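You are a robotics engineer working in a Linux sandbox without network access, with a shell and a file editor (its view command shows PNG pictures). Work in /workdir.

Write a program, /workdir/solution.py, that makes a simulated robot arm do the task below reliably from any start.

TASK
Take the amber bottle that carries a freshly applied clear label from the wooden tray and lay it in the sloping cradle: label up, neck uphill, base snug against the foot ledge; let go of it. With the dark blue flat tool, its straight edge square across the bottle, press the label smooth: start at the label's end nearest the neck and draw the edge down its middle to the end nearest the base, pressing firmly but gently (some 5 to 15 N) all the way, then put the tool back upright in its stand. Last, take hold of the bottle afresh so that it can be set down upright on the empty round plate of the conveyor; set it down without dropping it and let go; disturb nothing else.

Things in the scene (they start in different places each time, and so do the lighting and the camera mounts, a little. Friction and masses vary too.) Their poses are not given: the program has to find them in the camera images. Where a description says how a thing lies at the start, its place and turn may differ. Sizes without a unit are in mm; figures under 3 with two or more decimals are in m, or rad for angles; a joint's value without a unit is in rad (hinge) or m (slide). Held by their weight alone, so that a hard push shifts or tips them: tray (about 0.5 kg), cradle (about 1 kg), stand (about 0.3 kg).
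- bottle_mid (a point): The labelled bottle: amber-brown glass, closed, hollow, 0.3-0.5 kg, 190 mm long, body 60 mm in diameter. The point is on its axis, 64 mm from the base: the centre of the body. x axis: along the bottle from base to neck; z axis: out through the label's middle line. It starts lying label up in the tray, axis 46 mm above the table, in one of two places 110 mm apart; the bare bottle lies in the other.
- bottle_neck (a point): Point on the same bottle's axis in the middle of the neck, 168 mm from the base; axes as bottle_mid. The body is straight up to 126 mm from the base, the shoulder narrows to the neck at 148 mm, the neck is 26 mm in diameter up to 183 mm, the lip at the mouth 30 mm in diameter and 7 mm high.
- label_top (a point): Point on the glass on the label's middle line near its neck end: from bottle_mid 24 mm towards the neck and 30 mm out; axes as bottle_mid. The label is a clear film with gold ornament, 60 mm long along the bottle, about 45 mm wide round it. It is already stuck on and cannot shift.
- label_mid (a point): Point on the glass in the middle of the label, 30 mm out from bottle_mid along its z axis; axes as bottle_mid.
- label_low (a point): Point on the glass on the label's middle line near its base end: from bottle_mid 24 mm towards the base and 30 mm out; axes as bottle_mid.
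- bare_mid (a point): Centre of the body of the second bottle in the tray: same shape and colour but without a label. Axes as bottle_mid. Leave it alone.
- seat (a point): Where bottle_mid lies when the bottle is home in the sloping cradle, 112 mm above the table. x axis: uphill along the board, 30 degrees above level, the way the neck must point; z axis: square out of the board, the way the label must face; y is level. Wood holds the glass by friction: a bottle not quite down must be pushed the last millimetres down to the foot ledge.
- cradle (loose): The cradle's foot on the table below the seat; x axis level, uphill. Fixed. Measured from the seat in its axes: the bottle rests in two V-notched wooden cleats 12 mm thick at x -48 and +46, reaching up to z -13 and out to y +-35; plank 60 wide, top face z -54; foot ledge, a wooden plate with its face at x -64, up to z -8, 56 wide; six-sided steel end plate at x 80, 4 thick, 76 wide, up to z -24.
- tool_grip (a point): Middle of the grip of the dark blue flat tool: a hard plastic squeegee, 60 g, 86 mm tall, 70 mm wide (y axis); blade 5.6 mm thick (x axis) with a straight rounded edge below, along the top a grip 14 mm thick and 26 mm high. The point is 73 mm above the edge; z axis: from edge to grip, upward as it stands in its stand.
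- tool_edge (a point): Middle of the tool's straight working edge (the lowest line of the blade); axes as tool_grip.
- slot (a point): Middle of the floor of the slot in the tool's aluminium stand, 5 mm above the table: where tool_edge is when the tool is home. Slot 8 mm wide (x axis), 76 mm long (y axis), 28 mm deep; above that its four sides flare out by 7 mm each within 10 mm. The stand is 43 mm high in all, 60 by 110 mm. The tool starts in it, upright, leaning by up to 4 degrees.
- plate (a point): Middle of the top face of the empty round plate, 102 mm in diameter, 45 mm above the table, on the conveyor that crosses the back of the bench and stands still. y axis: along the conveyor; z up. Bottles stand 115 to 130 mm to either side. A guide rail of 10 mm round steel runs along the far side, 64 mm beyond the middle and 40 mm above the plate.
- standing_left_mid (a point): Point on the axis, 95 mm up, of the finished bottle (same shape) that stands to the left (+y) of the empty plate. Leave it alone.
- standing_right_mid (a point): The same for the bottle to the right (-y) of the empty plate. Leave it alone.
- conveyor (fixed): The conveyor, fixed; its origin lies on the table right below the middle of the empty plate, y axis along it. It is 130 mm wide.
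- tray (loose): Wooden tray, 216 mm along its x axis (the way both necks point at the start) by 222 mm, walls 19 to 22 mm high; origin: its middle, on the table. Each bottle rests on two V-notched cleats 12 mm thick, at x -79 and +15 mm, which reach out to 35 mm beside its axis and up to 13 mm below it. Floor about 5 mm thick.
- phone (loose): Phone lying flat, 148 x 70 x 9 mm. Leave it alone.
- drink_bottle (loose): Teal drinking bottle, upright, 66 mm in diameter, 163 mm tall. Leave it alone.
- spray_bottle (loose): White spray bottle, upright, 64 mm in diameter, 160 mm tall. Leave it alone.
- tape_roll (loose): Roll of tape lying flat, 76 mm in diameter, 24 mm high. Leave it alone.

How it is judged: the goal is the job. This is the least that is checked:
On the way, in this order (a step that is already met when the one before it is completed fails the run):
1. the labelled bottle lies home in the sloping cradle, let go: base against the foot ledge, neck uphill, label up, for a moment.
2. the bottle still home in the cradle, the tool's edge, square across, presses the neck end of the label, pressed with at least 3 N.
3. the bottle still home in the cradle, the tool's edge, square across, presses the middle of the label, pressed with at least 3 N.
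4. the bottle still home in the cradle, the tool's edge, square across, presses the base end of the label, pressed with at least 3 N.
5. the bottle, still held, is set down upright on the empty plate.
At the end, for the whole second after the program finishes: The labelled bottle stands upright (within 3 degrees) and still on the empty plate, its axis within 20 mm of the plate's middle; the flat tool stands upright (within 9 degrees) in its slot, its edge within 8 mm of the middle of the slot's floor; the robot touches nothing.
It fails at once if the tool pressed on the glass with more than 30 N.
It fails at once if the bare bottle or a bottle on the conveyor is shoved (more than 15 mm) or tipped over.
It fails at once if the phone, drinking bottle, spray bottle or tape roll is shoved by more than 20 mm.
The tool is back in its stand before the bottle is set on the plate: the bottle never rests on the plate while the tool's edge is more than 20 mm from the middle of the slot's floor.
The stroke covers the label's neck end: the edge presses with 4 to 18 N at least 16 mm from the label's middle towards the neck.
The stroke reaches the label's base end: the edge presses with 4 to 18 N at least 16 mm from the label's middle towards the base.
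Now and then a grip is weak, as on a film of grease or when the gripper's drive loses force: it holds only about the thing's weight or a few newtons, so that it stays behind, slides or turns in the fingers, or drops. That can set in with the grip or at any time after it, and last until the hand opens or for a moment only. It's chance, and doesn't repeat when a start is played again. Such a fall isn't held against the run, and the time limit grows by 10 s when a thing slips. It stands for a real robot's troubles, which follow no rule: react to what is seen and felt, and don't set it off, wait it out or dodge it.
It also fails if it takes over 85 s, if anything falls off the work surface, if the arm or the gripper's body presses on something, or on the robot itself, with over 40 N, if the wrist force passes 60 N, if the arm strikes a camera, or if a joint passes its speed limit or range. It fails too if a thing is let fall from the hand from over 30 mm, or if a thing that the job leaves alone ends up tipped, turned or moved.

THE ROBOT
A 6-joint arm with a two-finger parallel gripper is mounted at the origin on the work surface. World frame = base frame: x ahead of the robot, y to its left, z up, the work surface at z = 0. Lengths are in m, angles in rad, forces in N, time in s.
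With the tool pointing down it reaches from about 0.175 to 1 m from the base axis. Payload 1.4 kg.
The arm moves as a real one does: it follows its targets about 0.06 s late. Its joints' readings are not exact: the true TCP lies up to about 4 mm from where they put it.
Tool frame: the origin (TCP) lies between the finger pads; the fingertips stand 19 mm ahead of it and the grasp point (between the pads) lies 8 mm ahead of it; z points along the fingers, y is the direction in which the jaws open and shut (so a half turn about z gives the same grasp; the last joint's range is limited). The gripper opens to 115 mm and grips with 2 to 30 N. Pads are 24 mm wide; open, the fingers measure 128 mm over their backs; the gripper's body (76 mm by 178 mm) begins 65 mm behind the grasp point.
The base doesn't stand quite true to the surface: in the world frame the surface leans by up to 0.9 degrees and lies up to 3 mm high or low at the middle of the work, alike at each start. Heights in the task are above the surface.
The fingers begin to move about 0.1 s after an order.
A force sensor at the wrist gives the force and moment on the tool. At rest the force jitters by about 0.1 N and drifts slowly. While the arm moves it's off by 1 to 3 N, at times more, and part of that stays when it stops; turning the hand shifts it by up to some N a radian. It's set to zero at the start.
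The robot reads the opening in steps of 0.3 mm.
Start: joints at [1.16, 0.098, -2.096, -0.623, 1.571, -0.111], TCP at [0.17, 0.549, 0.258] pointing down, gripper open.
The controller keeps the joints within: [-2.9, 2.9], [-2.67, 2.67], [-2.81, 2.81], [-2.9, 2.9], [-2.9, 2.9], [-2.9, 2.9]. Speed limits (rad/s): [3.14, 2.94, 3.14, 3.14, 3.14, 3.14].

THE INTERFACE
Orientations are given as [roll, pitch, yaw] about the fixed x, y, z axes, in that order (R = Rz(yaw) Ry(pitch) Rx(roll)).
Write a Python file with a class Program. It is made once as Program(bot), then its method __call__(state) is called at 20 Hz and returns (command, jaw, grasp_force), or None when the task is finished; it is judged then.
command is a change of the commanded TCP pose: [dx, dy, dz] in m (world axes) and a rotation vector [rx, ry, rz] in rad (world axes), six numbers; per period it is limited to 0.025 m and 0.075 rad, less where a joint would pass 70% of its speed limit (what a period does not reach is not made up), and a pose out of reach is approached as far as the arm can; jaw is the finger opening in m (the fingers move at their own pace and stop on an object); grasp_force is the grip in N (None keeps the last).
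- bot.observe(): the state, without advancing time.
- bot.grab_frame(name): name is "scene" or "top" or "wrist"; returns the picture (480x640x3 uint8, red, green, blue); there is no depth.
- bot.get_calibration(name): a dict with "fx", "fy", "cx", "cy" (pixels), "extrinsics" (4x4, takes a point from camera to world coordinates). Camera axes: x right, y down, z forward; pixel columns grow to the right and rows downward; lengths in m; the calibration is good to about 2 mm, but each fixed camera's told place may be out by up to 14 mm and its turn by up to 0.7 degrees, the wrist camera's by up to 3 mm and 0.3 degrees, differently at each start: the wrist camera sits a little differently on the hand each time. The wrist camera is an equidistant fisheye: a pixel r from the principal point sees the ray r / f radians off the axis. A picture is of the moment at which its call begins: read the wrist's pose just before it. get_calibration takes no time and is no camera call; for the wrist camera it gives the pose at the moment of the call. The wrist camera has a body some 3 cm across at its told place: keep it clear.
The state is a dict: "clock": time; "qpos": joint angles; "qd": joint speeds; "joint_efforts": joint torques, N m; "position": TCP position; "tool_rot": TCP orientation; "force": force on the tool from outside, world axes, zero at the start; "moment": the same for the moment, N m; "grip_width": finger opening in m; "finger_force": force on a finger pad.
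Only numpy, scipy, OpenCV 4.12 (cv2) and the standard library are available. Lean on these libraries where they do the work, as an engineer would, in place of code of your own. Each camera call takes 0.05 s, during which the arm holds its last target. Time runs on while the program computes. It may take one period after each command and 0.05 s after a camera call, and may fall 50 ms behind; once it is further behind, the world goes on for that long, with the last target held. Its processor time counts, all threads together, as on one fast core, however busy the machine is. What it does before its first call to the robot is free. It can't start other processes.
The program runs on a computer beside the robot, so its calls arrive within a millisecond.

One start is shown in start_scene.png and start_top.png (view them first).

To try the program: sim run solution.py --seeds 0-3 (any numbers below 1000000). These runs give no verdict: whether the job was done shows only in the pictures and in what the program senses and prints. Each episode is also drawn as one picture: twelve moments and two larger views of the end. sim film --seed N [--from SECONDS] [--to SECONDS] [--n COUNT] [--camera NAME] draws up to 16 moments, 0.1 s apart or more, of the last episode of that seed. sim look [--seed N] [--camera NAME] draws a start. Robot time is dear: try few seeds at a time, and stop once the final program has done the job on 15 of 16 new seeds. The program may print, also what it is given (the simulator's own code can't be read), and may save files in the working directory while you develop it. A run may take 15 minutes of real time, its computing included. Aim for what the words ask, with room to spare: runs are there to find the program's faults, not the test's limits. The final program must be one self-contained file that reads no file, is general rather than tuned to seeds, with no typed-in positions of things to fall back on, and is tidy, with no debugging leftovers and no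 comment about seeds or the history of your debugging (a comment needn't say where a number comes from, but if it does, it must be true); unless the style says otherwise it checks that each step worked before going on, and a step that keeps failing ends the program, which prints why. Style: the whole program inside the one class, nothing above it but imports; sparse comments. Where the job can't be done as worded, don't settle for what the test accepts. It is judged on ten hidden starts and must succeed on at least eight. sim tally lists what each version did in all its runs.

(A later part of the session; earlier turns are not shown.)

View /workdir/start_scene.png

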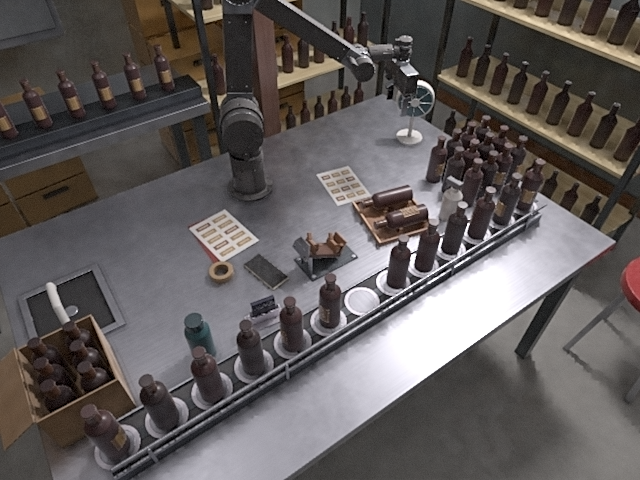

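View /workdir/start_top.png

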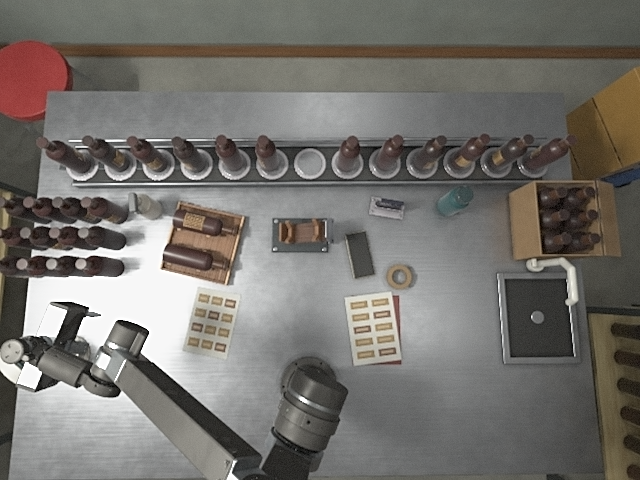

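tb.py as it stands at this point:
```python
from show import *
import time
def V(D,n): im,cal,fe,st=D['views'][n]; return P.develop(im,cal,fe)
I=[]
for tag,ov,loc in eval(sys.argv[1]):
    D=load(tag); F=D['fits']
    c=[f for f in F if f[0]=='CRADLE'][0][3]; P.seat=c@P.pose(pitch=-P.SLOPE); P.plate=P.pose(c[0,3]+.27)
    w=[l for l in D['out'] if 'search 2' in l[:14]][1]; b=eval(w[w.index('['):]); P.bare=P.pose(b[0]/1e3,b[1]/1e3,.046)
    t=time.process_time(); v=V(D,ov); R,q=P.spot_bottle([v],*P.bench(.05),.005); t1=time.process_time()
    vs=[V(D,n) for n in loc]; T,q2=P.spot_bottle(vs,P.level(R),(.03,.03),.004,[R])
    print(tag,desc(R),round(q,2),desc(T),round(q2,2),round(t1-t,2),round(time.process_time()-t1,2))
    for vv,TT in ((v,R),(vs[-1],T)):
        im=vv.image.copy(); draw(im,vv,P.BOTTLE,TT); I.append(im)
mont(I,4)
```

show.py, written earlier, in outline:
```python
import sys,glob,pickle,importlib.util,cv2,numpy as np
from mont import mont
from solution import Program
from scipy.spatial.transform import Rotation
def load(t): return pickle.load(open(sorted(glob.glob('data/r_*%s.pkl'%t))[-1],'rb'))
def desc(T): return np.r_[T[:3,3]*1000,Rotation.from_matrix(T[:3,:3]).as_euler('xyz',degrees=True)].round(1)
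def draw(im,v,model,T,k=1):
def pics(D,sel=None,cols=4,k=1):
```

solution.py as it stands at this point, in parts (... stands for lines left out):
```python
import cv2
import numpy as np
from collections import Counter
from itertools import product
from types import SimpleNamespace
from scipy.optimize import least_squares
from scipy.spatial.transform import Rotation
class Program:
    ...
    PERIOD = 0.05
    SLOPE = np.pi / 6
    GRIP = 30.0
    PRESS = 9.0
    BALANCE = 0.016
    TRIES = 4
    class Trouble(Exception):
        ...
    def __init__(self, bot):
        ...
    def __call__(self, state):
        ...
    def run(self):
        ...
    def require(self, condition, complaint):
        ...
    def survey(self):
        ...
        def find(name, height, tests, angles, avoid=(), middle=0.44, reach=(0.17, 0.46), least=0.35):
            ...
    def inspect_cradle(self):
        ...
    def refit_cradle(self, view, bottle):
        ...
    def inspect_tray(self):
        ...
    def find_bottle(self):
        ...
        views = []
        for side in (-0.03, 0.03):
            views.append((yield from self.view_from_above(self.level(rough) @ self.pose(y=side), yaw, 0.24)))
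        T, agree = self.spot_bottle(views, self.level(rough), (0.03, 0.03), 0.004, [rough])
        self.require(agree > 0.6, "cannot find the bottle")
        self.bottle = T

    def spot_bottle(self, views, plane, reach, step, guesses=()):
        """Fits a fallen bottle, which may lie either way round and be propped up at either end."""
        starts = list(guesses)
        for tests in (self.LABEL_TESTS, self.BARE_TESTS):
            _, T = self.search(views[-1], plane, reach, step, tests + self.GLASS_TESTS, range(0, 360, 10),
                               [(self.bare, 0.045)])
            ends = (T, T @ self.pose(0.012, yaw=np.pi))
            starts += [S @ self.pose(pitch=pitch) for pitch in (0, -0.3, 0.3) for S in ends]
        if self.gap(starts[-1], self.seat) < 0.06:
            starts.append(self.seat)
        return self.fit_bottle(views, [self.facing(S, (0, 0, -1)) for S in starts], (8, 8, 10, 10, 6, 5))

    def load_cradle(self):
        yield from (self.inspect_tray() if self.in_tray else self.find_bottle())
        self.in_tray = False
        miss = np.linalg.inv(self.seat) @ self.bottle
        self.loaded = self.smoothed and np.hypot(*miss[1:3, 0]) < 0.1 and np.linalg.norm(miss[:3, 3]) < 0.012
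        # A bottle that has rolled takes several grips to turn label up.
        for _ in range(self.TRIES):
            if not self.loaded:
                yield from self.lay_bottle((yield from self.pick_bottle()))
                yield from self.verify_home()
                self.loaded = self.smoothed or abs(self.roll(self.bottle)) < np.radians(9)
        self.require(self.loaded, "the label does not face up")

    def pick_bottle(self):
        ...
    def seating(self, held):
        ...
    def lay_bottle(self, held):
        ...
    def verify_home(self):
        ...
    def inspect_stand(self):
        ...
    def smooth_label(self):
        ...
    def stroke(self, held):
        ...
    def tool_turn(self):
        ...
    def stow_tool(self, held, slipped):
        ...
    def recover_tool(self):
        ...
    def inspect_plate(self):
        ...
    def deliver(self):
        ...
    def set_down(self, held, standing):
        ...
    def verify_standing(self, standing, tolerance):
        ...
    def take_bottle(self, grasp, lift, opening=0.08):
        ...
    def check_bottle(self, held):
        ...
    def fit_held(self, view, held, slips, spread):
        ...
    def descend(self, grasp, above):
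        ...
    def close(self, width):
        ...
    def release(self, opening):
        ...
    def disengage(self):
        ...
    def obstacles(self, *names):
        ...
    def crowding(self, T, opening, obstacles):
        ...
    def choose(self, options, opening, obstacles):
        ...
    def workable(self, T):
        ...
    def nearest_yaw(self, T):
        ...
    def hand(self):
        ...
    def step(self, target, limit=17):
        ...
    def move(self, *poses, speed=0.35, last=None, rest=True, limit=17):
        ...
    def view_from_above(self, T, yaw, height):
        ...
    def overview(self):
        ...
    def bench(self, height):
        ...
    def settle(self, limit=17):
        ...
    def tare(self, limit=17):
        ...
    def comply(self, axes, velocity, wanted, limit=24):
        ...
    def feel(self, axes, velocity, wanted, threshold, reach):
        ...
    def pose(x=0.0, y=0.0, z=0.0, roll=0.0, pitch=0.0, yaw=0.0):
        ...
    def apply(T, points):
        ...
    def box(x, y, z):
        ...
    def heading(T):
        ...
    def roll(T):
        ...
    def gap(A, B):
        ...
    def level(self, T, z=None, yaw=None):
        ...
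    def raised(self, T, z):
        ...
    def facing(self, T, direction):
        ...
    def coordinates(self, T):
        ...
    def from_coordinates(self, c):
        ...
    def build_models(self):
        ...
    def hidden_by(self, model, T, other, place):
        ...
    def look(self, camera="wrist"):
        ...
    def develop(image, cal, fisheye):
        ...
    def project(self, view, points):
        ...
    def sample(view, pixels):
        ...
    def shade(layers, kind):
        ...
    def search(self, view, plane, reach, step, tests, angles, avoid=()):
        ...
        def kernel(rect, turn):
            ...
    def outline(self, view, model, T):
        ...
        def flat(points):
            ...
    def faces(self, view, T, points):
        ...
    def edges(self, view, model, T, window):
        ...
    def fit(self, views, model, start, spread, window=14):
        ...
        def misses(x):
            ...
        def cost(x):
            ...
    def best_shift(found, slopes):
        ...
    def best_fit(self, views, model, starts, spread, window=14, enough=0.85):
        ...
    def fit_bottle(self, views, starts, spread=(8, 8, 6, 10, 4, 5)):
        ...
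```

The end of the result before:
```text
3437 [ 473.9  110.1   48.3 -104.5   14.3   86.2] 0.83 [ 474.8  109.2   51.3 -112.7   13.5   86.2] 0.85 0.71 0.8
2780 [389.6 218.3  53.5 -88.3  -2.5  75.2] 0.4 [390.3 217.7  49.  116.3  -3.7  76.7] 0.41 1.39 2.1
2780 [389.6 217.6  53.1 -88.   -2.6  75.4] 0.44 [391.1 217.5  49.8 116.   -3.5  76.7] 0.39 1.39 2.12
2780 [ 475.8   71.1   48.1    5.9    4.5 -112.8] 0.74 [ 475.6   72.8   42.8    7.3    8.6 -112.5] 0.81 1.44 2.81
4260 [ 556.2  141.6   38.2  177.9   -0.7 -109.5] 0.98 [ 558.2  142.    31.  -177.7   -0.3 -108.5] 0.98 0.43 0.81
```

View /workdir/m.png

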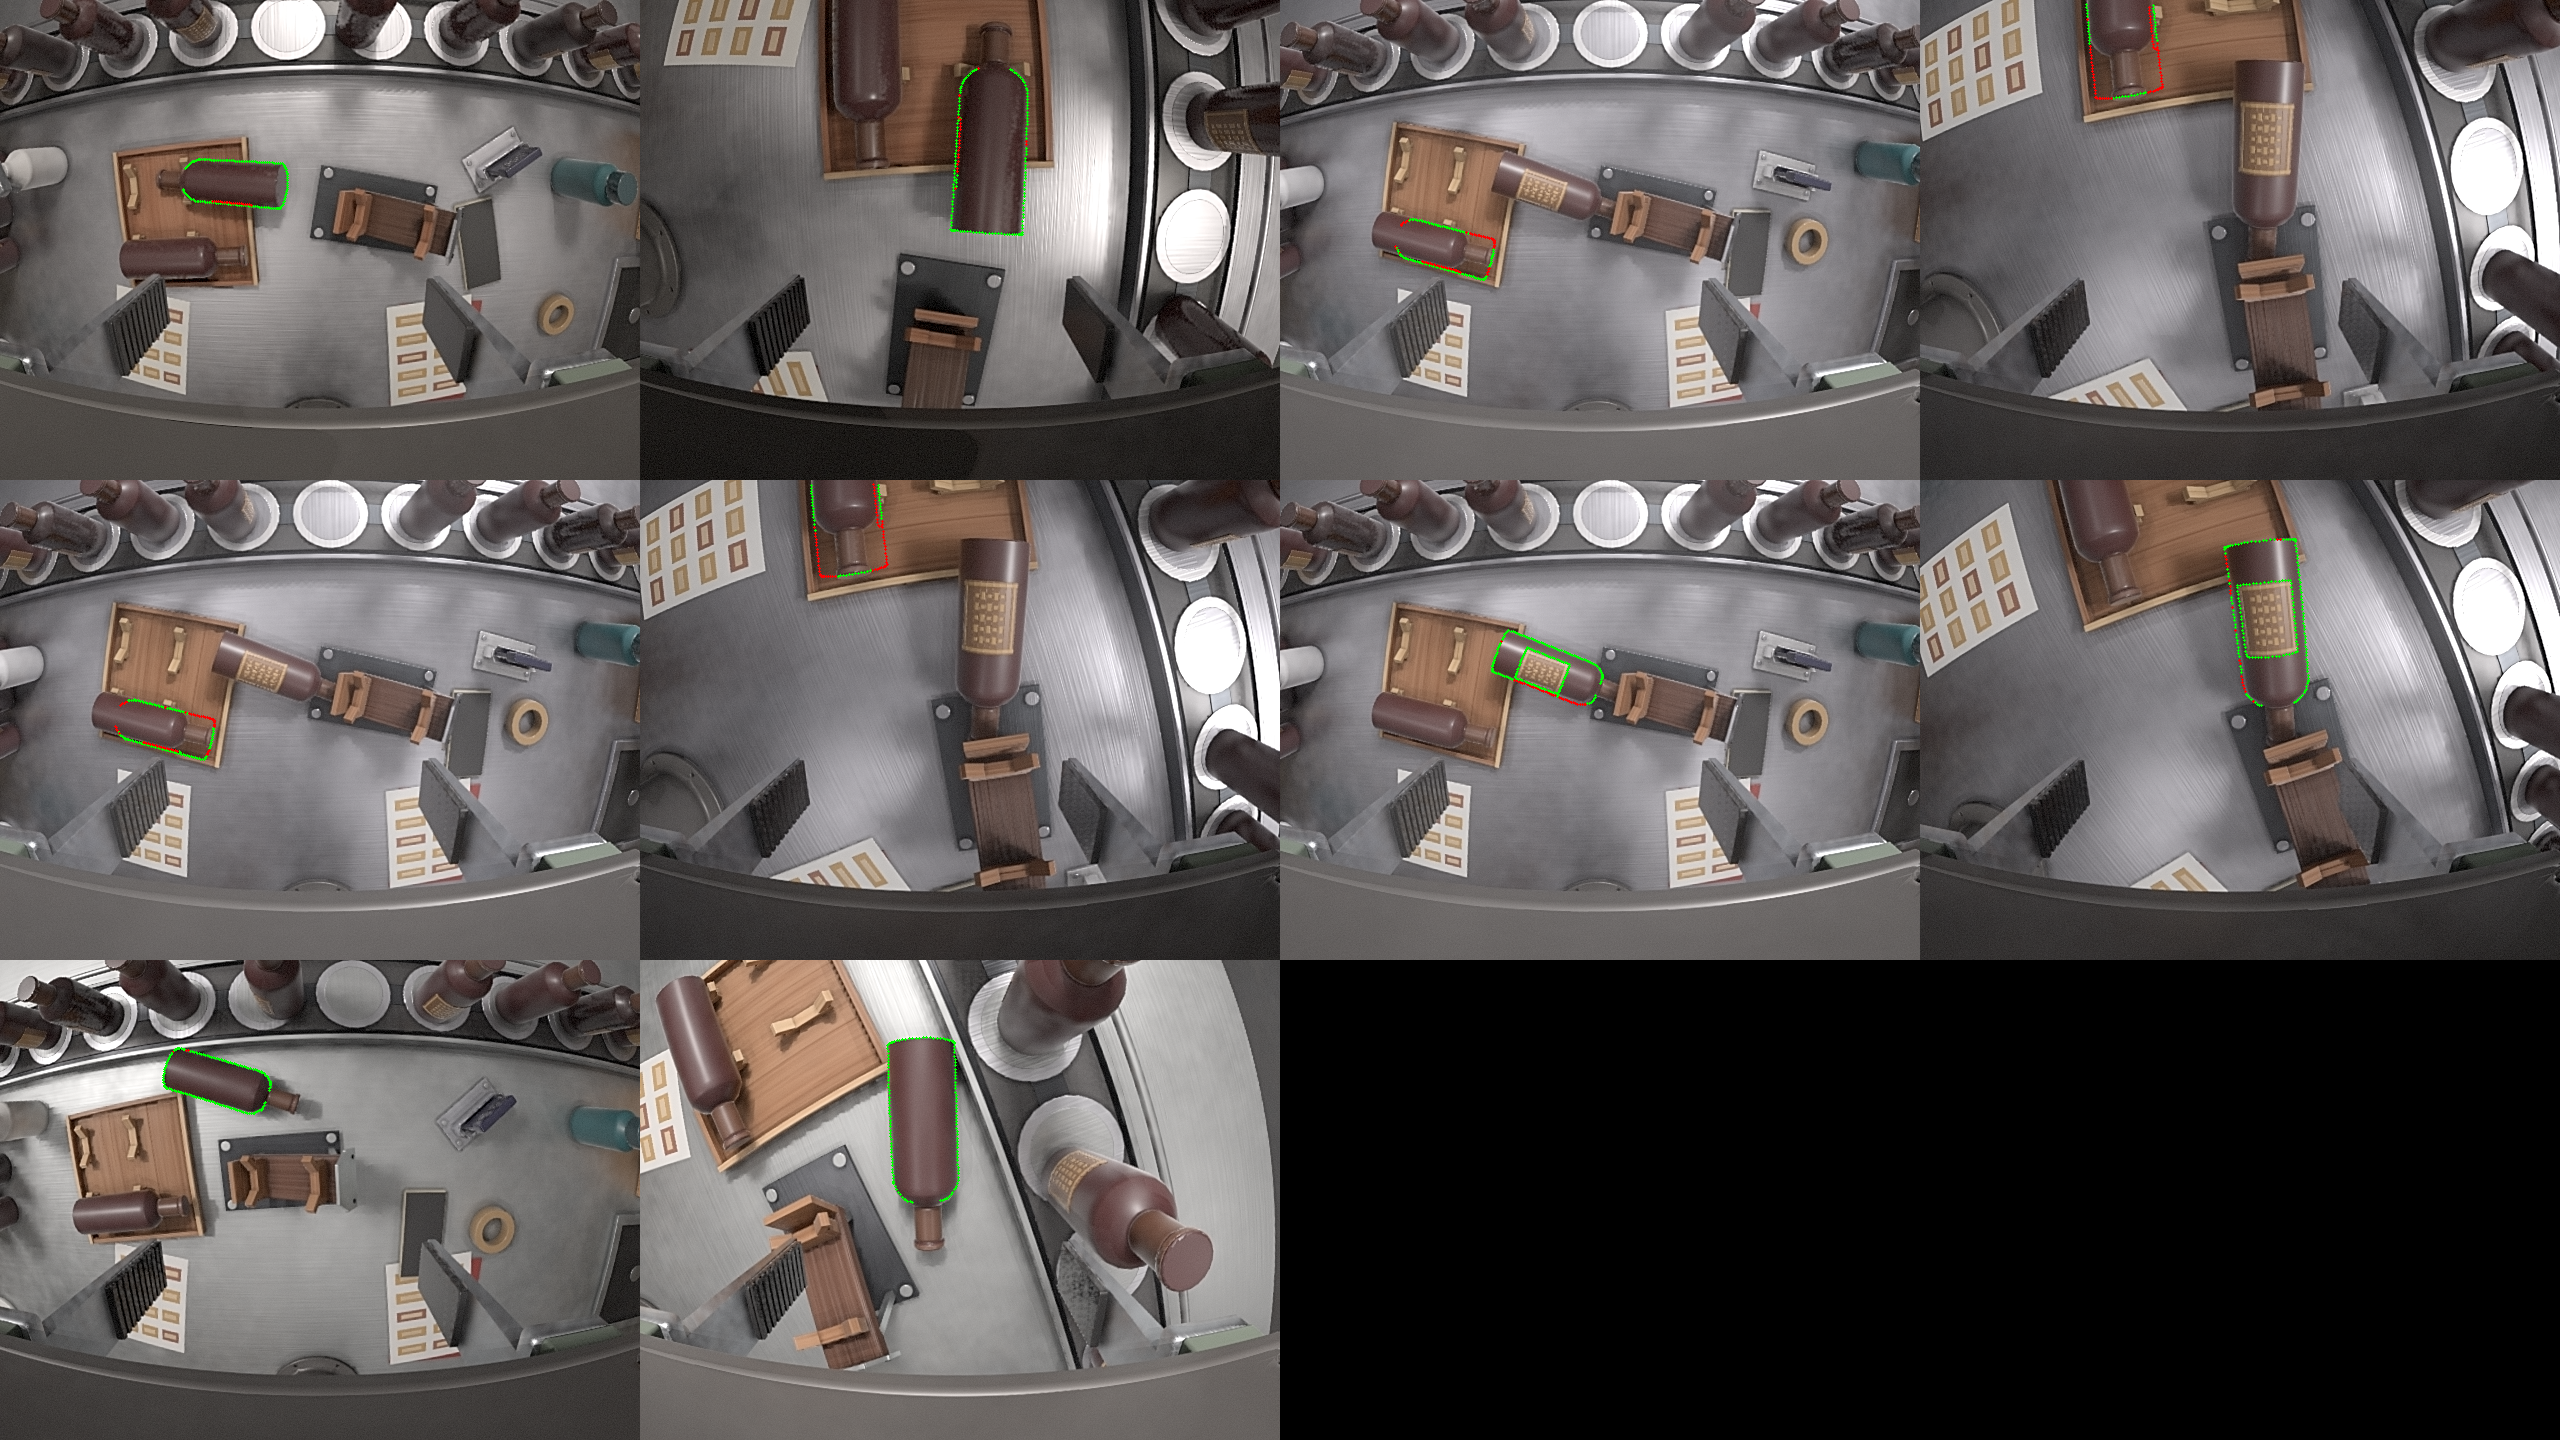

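```bash
cd /workdir && python3 - <<'E'
s=open('solution.py').read()
def between(a,b,new):
    global s
    i=s.index(a); j=s.index(b,i); s=s[:i]+new+s[j:]
between("    def spot_bottle(","    def load_cradle(self):",'''    def spot_bottle(self, views, plane, reach, step, guesses=()):
        """Fits a fallen bottle, which may lie either way round and be propped up at either end."""
        places = list(guesses)
        for tests in (self.LABEL_TESTS, self.BARE_TESTS):
            avoid = [(self.bare @ self.pose(x), 0.05) for x in (-0.04, 0, 0.04, 0.08)]
            for _ in range(1 if guesses else 2):
                _, T = self.search(views[-1], plane, reach, step, tests + self.GLASS_TESTS, range(0, 360, 10), avoid)
                avoid.append((T, 0.04))
                places.append(T)
        starts = [self.facing(T @ end @ self.pose(pitch=pitch), (0, 0, -1))
                  for pitch in ((0, -0.3, 0.3) if guesses else (0,))
                  for T in places for end in (np.eye(4), self.pose(0.012, yaw=np.pi))]
        return self.fit_bottle(views, starts + [self.seat], (8, 8, 10, 10, 6, 5))

''')
open('solution.py','w').write(s)
E
python3 tb.py "[('3437',6,[7,8]),('2780',6,[9,10]),('2780',14,[17,18]),('2780',22,[23,24]),('4260',21,[22,23])]"
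python3 - <<'E'
from show import *
I=[]
for tag,n in (('3437',6),('2780',6),('4260',21)):
    im,cal,fe,st=load(tag)['views'][n]; v=P.develop(im,cal,fe)
    I+=[im]+[cv2.cvtColor(np.uint8(np.clip(P.shade(v.layers,k)*140,0,255)),cv2.COLOR_GRAY2RGB) for k in('glass','gold')]
mont(I,3)
E
```

View /workdir/m.png

```text
3437 [ 472.7  108.7   42.5 -103.3    3.4   85.5] 0.84 [ 474.4  108.9   45.5 -109.8    8.5   86.3] 0.81 0.96 0.9
2780 [474.8  70.4  50.7  -1.4  -0.2  69.1] 0.65 [ 475.6   73.7   43.     5.9    8.1 -111.3] 0.84 1.53 4.3
2780 [474.4  70.   49.7  -5.4  -0.8  67.9] 0.58 [ 475.5   73.4   43.1    8.7    8.1 -111.9] 0.77 1.39 3.78
2780 [ 475.8   71.1   48.1    5.9    4.5 -112.8] 0.74 [ 475.6   72.8   42.8    7.3    8.6 -112.5] 0.81 1.47 3.68
4260 [ 556.2  141.6   38.2  177.9   -0.7 -109.5] 0.98 [ 558.2  142.    31.  -177.7   -0.3 -108.5] 0.98 0.62 0.83
```

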